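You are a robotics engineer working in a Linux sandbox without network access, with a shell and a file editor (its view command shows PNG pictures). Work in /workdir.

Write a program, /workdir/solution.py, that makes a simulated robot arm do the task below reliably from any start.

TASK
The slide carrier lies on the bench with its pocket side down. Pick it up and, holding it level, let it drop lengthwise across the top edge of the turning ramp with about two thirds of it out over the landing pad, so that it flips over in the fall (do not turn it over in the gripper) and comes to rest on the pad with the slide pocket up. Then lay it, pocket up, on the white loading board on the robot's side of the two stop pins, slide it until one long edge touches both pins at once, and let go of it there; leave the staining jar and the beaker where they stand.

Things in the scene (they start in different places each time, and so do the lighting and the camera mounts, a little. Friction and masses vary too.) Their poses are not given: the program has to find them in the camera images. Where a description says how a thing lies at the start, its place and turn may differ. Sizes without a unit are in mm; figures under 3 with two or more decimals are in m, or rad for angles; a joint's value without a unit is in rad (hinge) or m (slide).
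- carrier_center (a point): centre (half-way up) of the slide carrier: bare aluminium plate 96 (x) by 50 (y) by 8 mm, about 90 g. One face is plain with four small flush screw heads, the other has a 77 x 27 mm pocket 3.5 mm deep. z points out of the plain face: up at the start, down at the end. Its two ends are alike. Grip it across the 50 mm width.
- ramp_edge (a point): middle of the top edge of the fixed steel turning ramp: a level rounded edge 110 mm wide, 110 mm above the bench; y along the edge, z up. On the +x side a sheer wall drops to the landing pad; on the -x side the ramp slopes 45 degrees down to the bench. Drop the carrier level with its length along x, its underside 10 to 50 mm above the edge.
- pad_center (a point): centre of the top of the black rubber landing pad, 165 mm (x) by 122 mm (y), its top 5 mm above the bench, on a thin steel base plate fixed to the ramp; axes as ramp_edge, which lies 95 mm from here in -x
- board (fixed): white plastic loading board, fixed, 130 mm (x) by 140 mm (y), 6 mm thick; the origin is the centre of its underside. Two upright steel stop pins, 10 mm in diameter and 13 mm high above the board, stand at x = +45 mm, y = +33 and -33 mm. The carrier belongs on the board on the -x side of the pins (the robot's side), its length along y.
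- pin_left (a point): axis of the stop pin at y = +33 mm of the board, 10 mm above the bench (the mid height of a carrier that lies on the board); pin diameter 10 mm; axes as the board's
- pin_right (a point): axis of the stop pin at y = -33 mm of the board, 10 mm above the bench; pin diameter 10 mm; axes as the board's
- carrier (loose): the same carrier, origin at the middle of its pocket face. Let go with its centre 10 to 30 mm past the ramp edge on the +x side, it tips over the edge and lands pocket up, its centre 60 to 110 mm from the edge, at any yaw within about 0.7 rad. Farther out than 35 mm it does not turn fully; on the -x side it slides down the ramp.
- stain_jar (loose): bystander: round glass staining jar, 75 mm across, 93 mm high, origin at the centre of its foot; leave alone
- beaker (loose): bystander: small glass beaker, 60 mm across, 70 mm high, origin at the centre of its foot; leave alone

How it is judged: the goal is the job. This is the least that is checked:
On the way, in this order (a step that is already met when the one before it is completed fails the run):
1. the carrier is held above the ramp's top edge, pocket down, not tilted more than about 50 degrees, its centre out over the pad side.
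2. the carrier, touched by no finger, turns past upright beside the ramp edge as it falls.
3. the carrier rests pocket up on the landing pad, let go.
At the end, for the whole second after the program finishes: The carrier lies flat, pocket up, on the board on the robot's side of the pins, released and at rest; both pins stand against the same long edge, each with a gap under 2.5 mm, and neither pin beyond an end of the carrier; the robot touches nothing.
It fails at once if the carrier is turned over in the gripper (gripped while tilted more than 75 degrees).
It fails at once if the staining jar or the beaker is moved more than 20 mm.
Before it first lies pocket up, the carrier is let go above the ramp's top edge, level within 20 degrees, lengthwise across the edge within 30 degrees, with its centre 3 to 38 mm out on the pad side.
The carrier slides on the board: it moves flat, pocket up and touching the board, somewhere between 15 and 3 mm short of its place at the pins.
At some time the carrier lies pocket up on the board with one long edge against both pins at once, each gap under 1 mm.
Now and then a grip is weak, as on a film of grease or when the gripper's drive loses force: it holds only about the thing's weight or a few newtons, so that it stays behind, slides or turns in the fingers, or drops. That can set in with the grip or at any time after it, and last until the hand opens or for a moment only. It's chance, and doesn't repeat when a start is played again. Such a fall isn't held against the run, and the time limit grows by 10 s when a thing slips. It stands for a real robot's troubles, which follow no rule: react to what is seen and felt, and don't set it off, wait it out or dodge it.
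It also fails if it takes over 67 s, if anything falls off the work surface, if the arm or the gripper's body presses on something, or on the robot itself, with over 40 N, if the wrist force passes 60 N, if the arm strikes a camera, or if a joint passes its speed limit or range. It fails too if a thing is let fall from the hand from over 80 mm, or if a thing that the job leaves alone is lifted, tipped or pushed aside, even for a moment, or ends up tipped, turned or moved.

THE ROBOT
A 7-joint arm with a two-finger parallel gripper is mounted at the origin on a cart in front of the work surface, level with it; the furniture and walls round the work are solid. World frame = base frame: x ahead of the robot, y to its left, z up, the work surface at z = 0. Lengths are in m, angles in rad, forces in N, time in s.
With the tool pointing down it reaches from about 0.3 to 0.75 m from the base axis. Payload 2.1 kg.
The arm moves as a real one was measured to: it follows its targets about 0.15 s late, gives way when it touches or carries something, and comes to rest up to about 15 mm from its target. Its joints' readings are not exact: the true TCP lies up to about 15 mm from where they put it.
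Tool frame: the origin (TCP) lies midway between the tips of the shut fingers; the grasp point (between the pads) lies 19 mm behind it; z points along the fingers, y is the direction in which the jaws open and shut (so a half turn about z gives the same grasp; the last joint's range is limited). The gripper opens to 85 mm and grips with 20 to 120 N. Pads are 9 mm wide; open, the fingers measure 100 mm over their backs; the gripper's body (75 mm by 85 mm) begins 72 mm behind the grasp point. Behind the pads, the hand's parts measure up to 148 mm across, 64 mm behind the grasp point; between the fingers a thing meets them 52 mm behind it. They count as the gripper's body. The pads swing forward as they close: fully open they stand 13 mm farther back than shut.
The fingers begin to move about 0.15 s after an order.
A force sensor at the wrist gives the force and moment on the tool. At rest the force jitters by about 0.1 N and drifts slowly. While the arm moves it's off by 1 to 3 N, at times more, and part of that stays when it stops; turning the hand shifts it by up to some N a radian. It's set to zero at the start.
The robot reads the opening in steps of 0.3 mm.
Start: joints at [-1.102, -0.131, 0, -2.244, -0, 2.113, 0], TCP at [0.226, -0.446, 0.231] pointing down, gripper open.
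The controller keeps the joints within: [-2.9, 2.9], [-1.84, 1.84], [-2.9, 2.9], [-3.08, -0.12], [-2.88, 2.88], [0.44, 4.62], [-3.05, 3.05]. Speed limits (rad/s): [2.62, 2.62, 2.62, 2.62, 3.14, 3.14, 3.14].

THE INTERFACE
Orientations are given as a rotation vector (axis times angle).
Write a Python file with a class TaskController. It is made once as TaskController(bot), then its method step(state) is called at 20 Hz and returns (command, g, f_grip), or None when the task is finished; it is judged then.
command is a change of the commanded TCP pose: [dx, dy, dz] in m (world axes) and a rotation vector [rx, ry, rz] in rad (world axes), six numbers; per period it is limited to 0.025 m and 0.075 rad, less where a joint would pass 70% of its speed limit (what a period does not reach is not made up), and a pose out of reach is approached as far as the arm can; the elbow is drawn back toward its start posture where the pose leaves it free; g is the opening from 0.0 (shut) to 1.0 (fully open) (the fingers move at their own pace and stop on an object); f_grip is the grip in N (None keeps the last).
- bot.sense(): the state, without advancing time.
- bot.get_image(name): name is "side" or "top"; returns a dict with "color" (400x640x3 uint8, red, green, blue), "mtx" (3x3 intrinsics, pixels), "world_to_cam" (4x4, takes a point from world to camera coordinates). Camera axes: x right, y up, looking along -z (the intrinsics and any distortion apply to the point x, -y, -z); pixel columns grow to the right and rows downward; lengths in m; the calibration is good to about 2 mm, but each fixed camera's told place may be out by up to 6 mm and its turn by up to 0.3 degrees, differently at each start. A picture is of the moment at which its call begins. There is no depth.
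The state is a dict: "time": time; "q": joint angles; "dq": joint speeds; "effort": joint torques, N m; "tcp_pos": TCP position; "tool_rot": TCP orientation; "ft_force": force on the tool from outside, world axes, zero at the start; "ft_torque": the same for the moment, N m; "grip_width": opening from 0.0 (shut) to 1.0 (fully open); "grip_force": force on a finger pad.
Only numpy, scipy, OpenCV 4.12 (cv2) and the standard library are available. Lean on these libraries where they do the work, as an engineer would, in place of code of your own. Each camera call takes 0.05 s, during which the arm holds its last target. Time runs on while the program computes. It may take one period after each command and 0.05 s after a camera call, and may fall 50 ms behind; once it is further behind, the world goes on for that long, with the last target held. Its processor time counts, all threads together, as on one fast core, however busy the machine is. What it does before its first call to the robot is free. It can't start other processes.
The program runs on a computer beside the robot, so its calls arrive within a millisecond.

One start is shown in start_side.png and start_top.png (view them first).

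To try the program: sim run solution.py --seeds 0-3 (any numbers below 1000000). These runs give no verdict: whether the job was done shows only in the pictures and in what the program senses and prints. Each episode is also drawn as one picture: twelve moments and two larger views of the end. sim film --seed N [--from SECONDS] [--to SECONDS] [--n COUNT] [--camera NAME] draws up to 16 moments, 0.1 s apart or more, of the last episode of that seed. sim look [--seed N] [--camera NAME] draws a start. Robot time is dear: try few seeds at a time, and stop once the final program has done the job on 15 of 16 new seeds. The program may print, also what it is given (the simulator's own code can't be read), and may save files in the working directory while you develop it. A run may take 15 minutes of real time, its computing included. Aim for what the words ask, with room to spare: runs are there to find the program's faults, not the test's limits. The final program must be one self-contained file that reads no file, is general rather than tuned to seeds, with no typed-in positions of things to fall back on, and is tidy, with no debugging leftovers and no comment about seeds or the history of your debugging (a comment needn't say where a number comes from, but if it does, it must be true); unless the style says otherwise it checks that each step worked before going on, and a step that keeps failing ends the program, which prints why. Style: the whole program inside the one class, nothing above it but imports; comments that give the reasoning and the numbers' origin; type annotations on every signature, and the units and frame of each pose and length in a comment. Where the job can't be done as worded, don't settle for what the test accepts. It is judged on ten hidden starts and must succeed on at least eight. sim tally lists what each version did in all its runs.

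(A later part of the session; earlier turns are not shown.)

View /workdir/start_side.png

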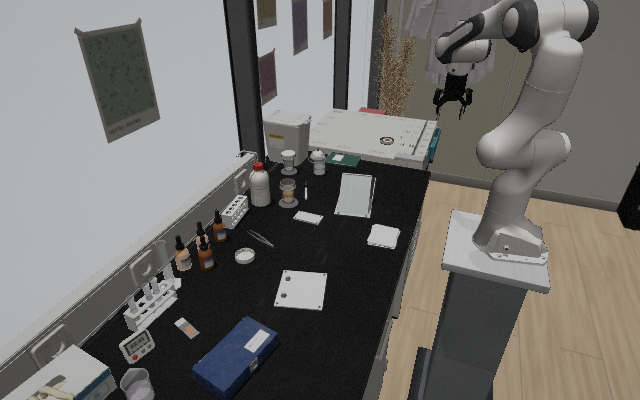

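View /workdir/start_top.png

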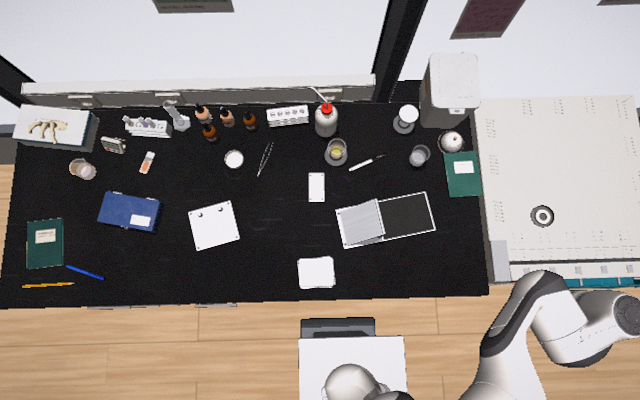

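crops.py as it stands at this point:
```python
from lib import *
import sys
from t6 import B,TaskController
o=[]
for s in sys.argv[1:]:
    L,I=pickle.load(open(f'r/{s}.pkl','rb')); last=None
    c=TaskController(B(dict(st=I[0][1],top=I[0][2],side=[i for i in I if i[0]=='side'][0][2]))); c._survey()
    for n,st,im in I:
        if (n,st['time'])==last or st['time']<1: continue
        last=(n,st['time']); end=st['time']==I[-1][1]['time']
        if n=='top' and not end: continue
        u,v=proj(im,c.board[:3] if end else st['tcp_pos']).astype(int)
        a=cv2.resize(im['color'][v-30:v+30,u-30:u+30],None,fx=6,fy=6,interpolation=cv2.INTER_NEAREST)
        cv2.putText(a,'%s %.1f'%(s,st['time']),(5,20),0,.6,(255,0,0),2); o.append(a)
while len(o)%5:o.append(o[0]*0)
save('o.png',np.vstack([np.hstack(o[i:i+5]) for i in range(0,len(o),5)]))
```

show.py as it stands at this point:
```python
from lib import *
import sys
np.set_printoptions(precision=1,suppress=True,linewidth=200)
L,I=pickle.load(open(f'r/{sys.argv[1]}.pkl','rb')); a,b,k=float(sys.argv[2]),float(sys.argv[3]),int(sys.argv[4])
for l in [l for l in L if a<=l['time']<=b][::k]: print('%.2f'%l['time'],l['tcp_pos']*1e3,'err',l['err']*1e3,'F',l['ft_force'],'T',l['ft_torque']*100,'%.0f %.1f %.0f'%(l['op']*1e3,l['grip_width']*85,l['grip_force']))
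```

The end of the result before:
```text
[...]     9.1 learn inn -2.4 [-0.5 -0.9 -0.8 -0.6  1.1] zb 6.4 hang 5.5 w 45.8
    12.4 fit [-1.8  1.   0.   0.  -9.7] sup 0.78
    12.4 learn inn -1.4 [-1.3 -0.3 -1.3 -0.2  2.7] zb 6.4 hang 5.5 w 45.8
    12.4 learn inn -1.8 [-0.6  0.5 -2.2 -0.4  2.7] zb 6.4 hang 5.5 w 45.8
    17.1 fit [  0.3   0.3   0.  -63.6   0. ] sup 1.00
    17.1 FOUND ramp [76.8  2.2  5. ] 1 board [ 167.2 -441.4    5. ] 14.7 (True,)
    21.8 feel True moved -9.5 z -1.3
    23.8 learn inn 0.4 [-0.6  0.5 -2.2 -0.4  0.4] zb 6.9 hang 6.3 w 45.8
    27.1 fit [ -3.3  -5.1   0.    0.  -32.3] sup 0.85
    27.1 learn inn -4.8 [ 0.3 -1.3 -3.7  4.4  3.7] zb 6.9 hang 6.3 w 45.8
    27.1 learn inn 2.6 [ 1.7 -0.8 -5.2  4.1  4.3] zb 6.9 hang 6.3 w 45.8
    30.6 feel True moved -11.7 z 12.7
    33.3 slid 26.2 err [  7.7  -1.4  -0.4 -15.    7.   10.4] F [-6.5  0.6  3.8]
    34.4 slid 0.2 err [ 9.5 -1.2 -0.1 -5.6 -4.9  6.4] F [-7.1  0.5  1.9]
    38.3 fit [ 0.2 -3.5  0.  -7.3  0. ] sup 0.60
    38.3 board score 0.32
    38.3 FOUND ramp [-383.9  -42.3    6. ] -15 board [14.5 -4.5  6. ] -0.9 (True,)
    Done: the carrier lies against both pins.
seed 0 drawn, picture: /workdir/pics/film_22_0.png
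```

```bash
cd /workdir; python3 crops.py 1 5 0; python3 show.py 1 23 27 2;echo; python3 show.py 0 21.7 24.2 2; echo; python3 show.py 0 30.3 36 2
```

View /workdir/o.png

```text
23.03 [ 502.  -309.8   -1.9] err [ 0.1 -0.1 -2.4 -0.   0.3 -0.6] F [-2.1  1.5  6.2] T [34.9 88.3 -9.2] 85 84.9 3
23.13 [ 502.  -309.8   -1.9] err [ 0.1 -0.  -2.4 -0.   0.4 -0.6] F [-2.9  2.   5.7] T [ 47.6  96.9 -11.5] 85 84.9 3
23.23 [ 502.  -309.8   -1.9] err [ 0.1 -0.   4.  -0.1  0.4 -0.6] F [-2.8  2.   5.7] T [ 47.9  96.9 -11.2] 85 84.9 3
23.33 [ 502.1 -309.8   -1.9] err [ 0.1 -0.   5.2 -0.2  0.6 -0.5] F [-3.3  2.3  5.6] T [ 51.8 102.3 -12.2] 81 84.9 3
23.43 [ 502.9 -310.4   -1.2] err [-0.8  0.5  5.7  0.7  2.1 -0.5] F [-0.4  0.6  0.1] T [ 1.3  0.3 -0.2] 78 84.9 0
23.53 [ 504.7 -311.3    0.1] err [-2.6  1.5  5.4  2.3  5.3 -0.5] F [-0.  -0.2 -0.1] T [-1. -4. -0.] 74 81.4 0
23.63 [ 504.6 -312.3    1.2] err [-2.5  2.5  5.2  2.3  5.9  1.4] F [-1.6 -0.1  1.1] T [22.2 14.1 -4.7] 71 77.9 0
23.73 [ 504.2 -313.5    2.5] err [-2.1  3.7  4.8  2.1  6.1  3.8] F [-1.1 -0.6  0.8] T [ 5.1  4.8 -3.4] 67 74.2 0
23.83 [ 505.  -313.9    3.8] err [-2.9  4.   4.2  2.5  8.3  4.5] F [-0.7 -0.6  0.2] T [ 2.3 25.   2.2] 63 70.7 0
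23.93 [ 506.3 -313.4    5. ] err [-4.2  3.6  3.8  2.5 10.7  3.8] F [-0.5 -0.5  0.1] T [ 4.  15.1  0.8] 60 67.2 0
24.03 [ 507.4 -312.7    6. ] err [-5.3  2.8  3.1  2.3 12.5  2.8] F [ 0.3 -0.1  0.4] T [0.8 8.4 0.4] 58 63.5 0
24.13 [ 507.9 -312.2    6.8] err [-5.8  2.4  2.2  2.2 13.5  2.2] F [-0.9 -0.2  1.1] T [-7.2 10.5  0.2] 58 60.0 0
24.23 [ 508.  -312.     7.2] err [-5.9  2.2  1.8  2.1 13.7  2. ] F [-0.5 -1.3  1.3] T [-41.5  11.7   3.5] 58 58.1 1
24.33 [ 508.  -312.     7.2] err [-5.9  2.2  1.8  2.2 13.7  2. ] F [-0.2 -1.3  1.1] T [-33.7   2.1   3.3] 58 58.1 1
24.43 [ 507.7 -311.8    7.2] err [-5.6  1.9  1.8  1.8 13.3  1.9] F [ 0.3 -0.9  0.8] T [-18.3 -13.6   1.4] 58 58.1 0
24.53 [ 506.6 -310.6    7.2] err [-4.5  0.8  1.9 -0.4 10.3  1.4] F [ 0.5 -0.2 -0.2] T [-8.2 -9.5  0.9] 58 58.1 0
24.63 [ 504.7 -309.1    7.1] err [-2.6 -0.8  1.9 -3.4  5.8  1. ] F [-0.5  0.1 -0.7] T [ 0.2 -2.2 -0.2] 58 58.1 0
24.73 [ 502.9 -308.     7.3] err [-0.8 -1.8  1.7 -5.7  2.3  1. ] F [ 0.5  0.5 -0.2] T [ 0.4 -1.7  0.9] 58 58.1 0
24.83 [ 502.1 -307.5    8. ] err [-0.  -2.3  1.1 -6.5  0.9  1. ] F [-0.2  0.2 -0.2] T [-0.4 -1.9 -0.2] 58 58.1 0
24.93 [ 502.  -307.4    8.8] err [ 0.1 -2.4  0.2 -6.5  1.   1. ] F [ 0. -0. -0.] T [-0.6 -2.6 -0.3] 58 58.1 0
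25.03 [ 502.1 -307.5    9.4] err [-0.  -2.3 -0.4 -6.2  1.5  1. ] F [ 0.2 -0.1 -0. ] T [-1.  -3.5 -0.2] 58 58.1 0
25.13 [ 502.2 -307.6    9.5] err [-0.1 -2.3 -0.5 -6.1  1.7  1. ] F [-0.1  0.1  0. ] T [-0.8 -2.5  0.1] 58 58.1 0
25.23 [ 502.2 -307.6    9.6] err [-0.1 -2.3 -0.5 -6.1  1.8  1. ] F [ 0.  -0.1 -0.1] T [-0.9 -3.  -0.1] 58 58.1 0
25.33 [ 502.2 -307.6    9.5] err [-0.1 -2.3 -0.5 -6.1  1.7  1. ] F [ 0.2 -0.   0. ] T [-0.5 -3.1  0. ] 58 58.1 0
25.43 [ 502.2 -307.6    9.6] err [-0.1 -2.3 -0.5 -6.1  1.7  1. ] F [ 0.1 -0.1  0.2] T [-1.3 -2.6 -0.1] 58 58.1 0
25.53 [ 502.1 -307.7    9.6] err [-0.  -2.2 -0.5 -5.7  1.5  0.4] F [ 0.2 -0.1 -0.2] T [-0.6 -3.1 -0.4] 58 58.1 0
25.63 [ 502.  -308.     9.6] err [ 0.1 -1.9 -0.5 -4.8  1.  -0.7] F [ 0.  -0.3  0.1] T [-0.2 -2.4  0.2] 58 58.1 0
25.73 [ 501.7 -308.4    9.6] err [ 0.4 -1.4 -0.5 -3.7  0.3 -1.7] F [ 0.3 -0.3 -0.2] T [-0.6 -3.2  0.4] 0 58.1 0
25.83 [ 501.4 -309.     9.6] err [ 0.8 -0.9 -0.5 -2.6 -0.3 -2.3] F [ 0.2 -0.1  0.4] T [-0.7 -2.5  0.2] 0 58.1 0
25.93 [ 501.2 -309.2    9.6] err [ 0.9 -0.6 -0.5 -2.1 -0.7 -2.8] F [-0.   0.2  0.1] T [-0.2 -3.6  0.4] 0 52.2 0
26.03 [ 501.6 -309.5   11.6] err [ 0.5 -0.3 -2.6 -1.2  0.4 -3. ] F [ 0.5 -0.6  0.2] T [ -5.5 -10.1  -0.5] 0 45.8 65
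26.13 [ 501.  -309.2   11.2] err [ 1.1 -0.6 -2.2 -1.8 -0.6 -3.1] F [-0.2 -0.4 -1.5] T [-0.9 -3.2 -0.6] 0 45.8 66
26.23 [ 500.2 -308.7   10.6] err [ 1.9 -1.1 -0.7 -2.6 -2.  -3.1] F [ 0.2 -0.2 -1.3] T [ 0.8 -1.7  0.2] 0 47.1 44
26.33 [ 500.1 -308.6   10.5] err [ 2.  -1.2  6.3 -2.7 -2.3 -3.2] F [ 0.2 -0.  -1. ] T [ 0.4 -3.4 -0.2] 0 47.7 32
26.43 [ 500.1 -308.7   10.6] err [ 2.  -1.2 19.2 -2.6 -2.1 -3.3] F [-0.2 -0.1 -1.9] T [ 1.  -0.6 -0.1] 0 47.7 32
26.53 [ 501.3 -309.4   13.7] err [ 0.8 -0.4 34.  -0.3  1.4 -3.5] F [-0.9 -0.7 -2.9] T [-0.2 -2.2  0.2] 0 47.7 32
26.63 [ 503.3 -310.6   24.2] err [-1.2  0.7 44.5  1.9  5.1 -3.7] F [ 0.1 -0.5 -2.4] T [ 0.5 -1.3 -0.2] 0 47.7 32
26.73 [ 505.3 -311.7   43.1] err [-3.2  1.9 47.8  3.5  8.  -3.9] F [-1.8 -0.8 -0.5] T [-1.6 -2.4 -0.3] 0 47.7 32
26.83 [ 506.4 -312.2   67.4] err [-4.3  2.4 44.6  4.3 10.1 -4.1] F [-1.8  0.1 -0.4] T [-1.2 -3.   0.1] 0 47.7 32
26.93 [ 506.1 -311.9   92.7] err [-4.   2.1 37.2  4.4 11.  -4.5] F [-0.8  1.4  1.6] T [-0.8 -2.   0.4] 0 47.7 32

21.74 [574.7 -47.4  -1.3] err [ 0.4 -0.5 -2.4 -1.8  0.7  3.9] F [-2.8 -0.1  5.4] T [12.3 79.6  5.9] 85 84.9 3
21.84 [574.7 -47.4  -1.3] err [ 0.4 -0.5  4.  -1.7  0.6  3.7] F [-2.6  0.   5.5] T [12.3 81.6  5.6] 85 84.9 3
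21.94 [574.8 -47.4  -1.3] err [ 0.4 -0.5  5.2 -1.5  0.8  3.8] F [-3.1  0.2  5.3] T [12.3 91.8  5.8] 81 84.9 3
22.04 [576.2 -47.6  -0.3] err [-1.1 -0.3  5.4 -1.1  3.3  3.5] F [ 1.  -0.3  0.2] T [-0.7 -8.1 -0.4] 78 84.9 0
22.14 [578.2 -47.9   0.9] err [-3.1 -0.   5.1 -0.4  6.8  3.3] F [ 1.7 -0.1 -0.2] T [ -1.3 -10.   -0.3] 74 81.4 0
22.24 [579.2 -48.1   1.5] err [-4.   0.2  5.5  0.1  8.3  2.9] F [ 0.9 -0.3  0. ] T [-0.5 -7.1 -0.5] 71 77.9 0
22.34 [580.9 -47.9   2.6] err [-5.8  0.   5.2  0.6 11.5  2.1] F [1.8 0.1 0.4] T [ -0.6 -17.6  -0.8] 67 74.2 0
22.44 [582.5 -47.8   3.6] err [-7.3 -0.1  5.   1.  14.4  1.5] F [1.7 0.2 0.5] T [  0.4 -20.1  -0.3] 63 70.7 0
22.54 [583.5 -47.8   4.6] err [-8.4 -0.1  4.7  1.2 16.6  1.2] F [ 1.6 -0.2  0.4] T [  0.1 -15.9   0.1] 60 67.2 0
22.64 [583.9 -48.    5.6] err [-8.8  0.1  4.1  1.6 17.9  1.3] F [ 0.8 -0.4  0.3] T [ 0.5 -6.8 -0.6] 58 63.5 0
22.74 [583.1 -48.4   6.5] err [-8.   0.5  3.1  1.8 15.7  1.7] F [ 1.4 -0.3  0.8] T [  0.  -12.3  -1.7] 58 60.0 0
22.84 [581.  -48.5   7. ] err [-5.9  0.7  2.6  1.7 10.7  1.9] F [ 2.1  0.2 -0.3] T [  0.1 -12.8  -0.3] 58 58.1 0
22.94 [578.5 -48.6   7.2] err [-3.4  0.7  2.5  1.6  5.5  2.2] F [0.8 0.4 0.4] T [ -0.3 -14.1  -0.8] 58 58.1 0
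23.04 [576.  -48.4   7.5] err [-0.9  0.5  2.2  1.2  0.4  2.2] F [ 0.8 -0.6  0.1] T [-0.6 -8.  -0.4] 58 58.1 0
23.14 [574.4 -48.3   8.2] err [ 0.7  0.4  1.5  1.1 -2.3  2.1] F [ 0.9 -0.1  0. ] T [-0.9 -8.9 -0.2] 58 58.1 0
23.24 [574.  -48.2   9.1] err [ 1.1  0.4  0.5  1.1 -2.5  2.1] F [ 1.  -0.4 -0.2] T [  0.8 -15.    0.2] 58 58.1 0
23.34 [574.  -48.3   9.8] err [ 1.1  0.4 -0.1  1.1 -1.9  2.2] F [ 1.4 -0.2 -0.1] T [  0.3 -10.6   0.6] 0 58.1 0
23.44 [574.  -48.3  10.1] err [ 1.1  0.4 -0.4  1.2 -1.8  2.1] F [ 1.   0.  -0.2] T [-0.9 -8.5 -0.1] 0 58.1 0
23.54 [574.2 -48.2  10.3] err [ 1.   0.3 -0.6  1.2 -1.4  2.1] F [1.8 0.2 0.2] T [  3.9 -27.    0.4] 0 52.2 0
23.64 [574.  -48.2  12.5] err [ 1.1  0.3 -2.8  1.3 -1.5  2. ] F [ 0.9 -0.2 -0.5] T [-0.1 -8.  -0.6] 0 45.8 65
23.74 [572.9 -48.1  12. ] err [ 2.2  0.2 -2.4  1.2 -3.2  1.9] F [ 1.  -0.2 -0.7] T [-1.8 -8.8 -0.3] 0 45.8 65
23.84 [571.8 -48.   11.3] err [ 3.3  0.1 -0.8  1.  -5.1  1.9] F [ 1.4 -0.4 -0.1] T [-1.4 -9.8  0.3] 0 45.8 65
23.94 [571.8 -48.   11.3] err [ 3.3  0.1  6.   1.  -5.1  1.9] F [ 1.7 -0.3  0.2] T [ -0.8 -16.7  -0.7] 0 45.8 65
24.04 [572.  -48.   11.6] err [ 3.1  0.1 18.7  1.1 -4.6  1.9] F [ 0.6 -0.  -1.6] T [-0.8 -7.6 -0.3] 0 45.8 65
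24.14 [573.  -48.1  15.2] err [ 2.1  0.2 33.1  1.4 -1.6  1.9] F [ 1.1 -0.  -1.7] T [ -0.5 -10.   -0.3] 0 45.8 65

30.34 [447.5 415.3  12.8] err [ 0.   0.1 -6.6 -0.7  2.4  7.5] F [ 2.  -1.2  0.8] T [ -6.1 -11.7  -0.4] 0 45.8 65
30.44 [447.7 415.5  12.7] err [-0.2 -0.1 -7.3 -1.2  2.3  8.8] F [ 1.8 -1.7  2.8] T [-14.   -5.8  -0. ] 0 45.8 65
30.54 [447.8 415.7  12.7] err [-0.2 -0.3 -7.2 -1.3  2.4  9.3] F [ 1.5 -1.7  3.8] T [-18.6  -3.3  -0.6] 0 45.8 65
30.64 [447.8 415.7  12.7] err [ 0.4 -0.4  0.  -1.2  2.5 10. ] F [ 1.5 -1.6  3.6] T [-17.3  -4.8   0.5] 0 45.8 65
30.74 [448.  415.9  12.8] err [ 1.6 -0.7 -0.1 -1.4  2.8 10.7] F [ 1.3 -0.9  1.3] T [-7.1 -7.8  0.1] 0 45.8 65
30.84 [449.3 416.8  13.8] err [ 1.7 -1.7 -1.1 -3.5  4.6 12.5] F [ 2.1 -0.7 -0.7] T [ -0.8 -12.7   0.1] 0 45.8 65
30.94 [451.  416.8  14.7] err [ 1.4 -1.9 -2.1 -4.9  6.4 14.9] F [ 1.7 -1.3  0.2] T [ -0.8 -13.1  -0.6] 0 45.8 65
31.04 [452.3 415.8  14.7] err [ 1.5 -1.  -2.1 -4.7  6.8 16.2] F [ 2. -1. -1.] T [ -2.9 -13.3   0.3] 0 45.8 65
31.14 [453.3 414.7  14.1] err [ 1.9 -0.  -1.5 -4.1  6.4 16.6] F [ 1.8 -0.9 -0.5] T [ -3.3 -13.2   0.3] 0 45.8 65
31.24 [454.4 414.   13.3] err [ 2.2  0.5 -0.6 -3.8  6.1 16.8] F [ 2.2 -0.6 -0.8] T [ -0.8 -11.7   0.3] 0 45.8 65
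31.34 [455.8 414.   12.9] err [ 2.2  0.3 -0.2 -4.4  6.3 16.7] F [ 1.2 -1.3  1.6] T [-5.5 -3.2 -0.3] 0 45.8 65
31.44 [457.3 414.5  12.8] err [ 2.  -0.3 -0.1 -5.6  7.1 16.7] F [ 1.5 -1.2  1.1] T [-1.1 -8.7  0.3] 0 45.8 65
31.54 [458.9 414.8  12.8] err [ 1.9 -0.8 -0.1 -6.7  8.  16.7] F [ 1.7 -0.9  1.7] T [-0.4 -1.8  0.4] 0 45.8 65
31.64 [460.4 415.   12.8] err [ 1.7 -1.1 -0.1 -7.9  8.8 16.9] F [ 1.3 -0.6  1.7] T [ 0.6  5.3 -0.5] 0 45.8 65
31.74 [461.8 415.1  12.8] err [ 1.7 -1.4 -0.1 -8.9  9.4 17. ] F [ 1.4 -0.4  2. ] T [1.5 7.6 0.2] 0 45.8 65
31.84 [463.2 415.   12.9] err [ 1.7 -1.4 -0.2 -9.8 10.1 17. ] F [ 1.4 -0.6  1.9] T [2.8 8.9 0.2] 0 45.8 65
31.94 [464.7 414.8  12.9] err [  1.7  -1.3  -0.2 -10.4  10.8  17. ] F [ 1.4 -0.9  1.8] T [ 3.7 11.3 -0.1] 0 45.8 65
32.04 [466.1 414.5  12.9] err [  1.6  -1.2  -0.2 -10.9  11.6  17.1] F [ 1.7 -0.3  2. ] T [ 4.3 12.2 -0.1] 0 45.8 65
32.14 [467.6 414.2  13. ] err [  1.5  -1.   -0.3 -11.4  12.4  17.1] F [ 1.  -0.7  2.6] T [ 3.6 12.8 -0.2] 0 45.8 65
32.24 [469.  413.9  13. ] err [  1.5  -0.9  -0.3 -12.   13.3  17.1] F [ 1.3 -0.6  1.8] T [ 3.7 13.8  0.8] 0 45.8 65
32.34 [470.5 413.6  13. ] err [  1.4  -0.8  -0.4 -12.4  14.3  17. ] F [ 1.6 -1.1  1.8] T [ 3.2 14.3 -0.1] 0 45.8 65
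32.44 [472.  413.4  13.1] err [  1.3  -0.7  -0.4 -12.9  15.2  16.9] F [ 1.  -0.7  2.7] T [ 2.7 15.7 -0.2] 0 45.8 65
32.54 [473.3 413.3  13.1] err [  1.3  -0.8  -0.4 -13.6  16.   16.8] F [-1.3 -1.6  4.7] T [-20.6 105.7   8. ] 0 45.8 65
32.64 [473.3 413.4  13.1] err [  2.7  -0.9  -0.4 -14.5  15.2  15.6] F [-0.6 -1.4  3.1] T [-6.3 72.2  4.7] 0 45.8 65
32.74 [473.5 413.4  13.1] err [  4.   -1.1  -0.4 -15.3  14.7  14.9] F [-1.5 -1.   3. ] T [ -7.4 101.6   7.5] 0 45.8 65
32.84 [473.6 413.4  13.1] err [  5.3  -1.3  -0.5 -16.1  14.   14.1] F [-2.3 -1.2  2.8] T [ -6.  123.8   9.6] 0 45.8 65
32.94 [473.7 413.4  13.1] err [  6.6  -1.4  -0.4 -16.4  12.8  13.3] F [-3.3 -0.9  2.5] T [  2.  140.9  11.2] 0 45.8 65
33.04 [473.7 413.4  13.1] err [  7.9  -1.5  -0.4 -16.1  11.   12.4] F [-3.7 -0.7  2.5] T [  7.5 159.6  13.8] 0 45.8 65
33.14 [473.9 413.3  13. ] err [  7.8  -1.4  -0.3 -15.6   9.   11.5] F [-4.4 -0.4  2.5] T [  9.2 175.4  17.4] 0 45.8 65
33.24 [473.9 413.2  13.1] err [  7.7  -1.4  -0.4 -15.1   7.5  10.4] F [-4.5 -0.4  2.7] T [  8.7 180.6  15.6] 0 45.8 65
33.34 [473.9 413.2  13.1] err [  7.7  -1.4  -0.4 -14.9   6.7  10.3] F [-4.7 -0.6  2.9] T [  7.8 179.   16.3] 54 45.8 65
33.44 [474.  413.2  13.2] err [  7.7  -1.4  -0.5 -14.9   6.4  10.3] F [-4.3 -0.2  0.9] T [ 17.2 168.7  16.2] 54 45.8 65
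33.54 [476.2 412.6  13.3] err [  5.4  -0.8  -0.7 -14.9   8.3  12.7] F [-5.4  0.   1.6] T [ 58.4 238.5  -0.8] 54 53.8 5
33.64 [476.  412.5  13. ] err [  5.6  -0.6  -0.3 -14.8   5.5  15.2] F [-3.  -0.6  1.8] T [  5.8 148.7   3.2] 54 54.1 3
33.74 [476.  412.5  13. ] err [  5.6  -0.7  -0.3 -14.9   5.6  15.2] F [-3.6 -1.   0.8] T [  0.  152.8   3.6] 54 54.1 3
33.84 [476.1 412.5  13. ] err [  5.6  -0.6  -0.4 -14.9   5.7  15.2] F [-3.3 -1.   1.1] T [ -0.9 153.6   4.6] 54 54.1 3
33.94 [476.  412.5  13. ] err [  7.   -0.8  -0.3 -14.9   5.6  15.2] F [-3.6 -0.8  1.2] T [  0.4 153.1   4. ] 54 54.1 3
34.04 [476.  412.5  13.1] err [  8.4  -1.   -0.4 -14.8   5.5  15. ] F [-3.2 -0.8  0.6] T [  5.5 145.2   3.2] 54 54.1 3
34.14 [476.1 412.5  13. ] err [  9.7  -1.1  -0.4 -13.3   3.8  13. ] F [-3.8 -1.   0.5] T [  7.1 160.    3.1] 54 54.1 3
34.24 [476.2 412.5  12.9] err [  9.6  -1.1  -0.2 -10.    0.2  10. ] F [-4.6 -0.7  0.6] T [  8.4 181.7   2.5] 54 54.1 3
34.34 [476.3 412.5  12.8] err [ 9.5 -1.1 -0.1 -6.6 -3.7  7.2] F [-4.9 -0.4  1. ] T [  9.1 199.3   2.6] 54 54.1 4
34.44 [476.3 412.5  12.7] err [ 9.5 -1.1 -0.  -4.9 -5.7  6. ] F [-5.2 -0.6  1. ] T [ 12.9 201.5   0.6] 85 54.1 4
34.54 [476.3 412.5  12.7] err [ 9.5 -1.2 -0.1 -4.5 -6.3  5.4] F [-5.3 -0.1  1.3] T [ 15.3 200.8   0.5] 85 54.1 4
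34.64 [480.9 411.7  13.8] err [ 4.9 -0.3 -1.1 -5.3 -1.2  7.6] F [ 1.6 -0.5  0.2] T [ -0.3 -15.3  -0.7] 85 67.5 0
34.74 [486.4 410.3  15. ] err [-0.6  1.1 -2.3 -5.8  4.7  9.2] F [ 2.7 -1.1  1.2] T [ -5.6 -19.    0.2] 85 82.2 0
34.84 [487.5 410.3  14.6] err [-1.7  1.1 -1.9 -5.7  5.4  9.2] F [ 1.9 -0.6 -0. ] T [ -3.  -14.   -0.4] 85 84.9 0
34.94 [487.1 410.3  13.9] err [-1.3  1.1 -1.2 -5.1  4.5  8.8] F [ 1.9 -1.  -0.5] T [ -3.  -13.4  -0.1] 85 84.9 0
35.04 [487.1 410.2  13.7] err [-1.3  1.2  2.4 -4.9  4.4  8.8] F [ 2.1 -0.8 -0.2] T [ -2.5 -13.4   0.1] 85 84.9 0
35.14 [487.3 410.4  13.9] err [-1.5  0.9 12.1 -5.3  4.8  8.9] F [ 2.4 -1.5 -0.4] T [ -4.2 -12.3  -0. ] 85 84.9 0
35.24 [489.  411.8  15.5] err [-3.2 -0.4 25.9 -7.9  7.8  8.9] F [ 1.7 -1.7  0.2] T [-5.9 -9.6 -0.1] 85 84.9 0
35.34 [493.  415.1  20.7] err [ -7.1  -3.7  40.1 -13.9  15.1   8.9] F [ 2.6 -0.9  0.6] T [ -3.1 -14.   -0.5] 85 84.9 0
35.44 [496.2 417.7  32.8] err [-10.4  -6.3  49.5 -16.9  19.3   8.7] F [ 1.2 -2.3 -1.5] T [ -3.5 -12.   -0.4] 85 84.9 0
35.54 [498.3 419.3  53.2] err [-12.5  -7.9  50.6 -18.1  22.1   8.7] F [ 2.5 -1.9  0.2] T [ -3.4 -12.6   0. ] 85 84.9 0
35.64 [498.9 419.5  78.2] err [-13.1  -8.1  45.  -18.1  23.8   8.6] F [ 2.8 -1.1 -0.5] T [ -2.1 -12.9  -0.9] 85 84.9 0
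35.74 [498.2 418.7 102.9] err [-12.4  -7.4  35.7 -17.3  24.4   8.4] F [ 1.6 -0.2 -0.6] T [ -4.4 -10.9  -0.7] 85 84.9 0
35.84 [497.  417.5 123.9] err [-11.2  -6.1  24.6 -16.1  24.5   8.4] F [2.3 1.3 0.1] T [-4.7 -9.5 -0.2] 85 84.9 0
35.94 [495.8 416.4 139.2] err [-10.   -5.   12.7 -14.7  23.8   8.4] F [ 1.9 -0.2  1.5] T [-4.4 -9.9 -0.3] 85 84.9 0
```

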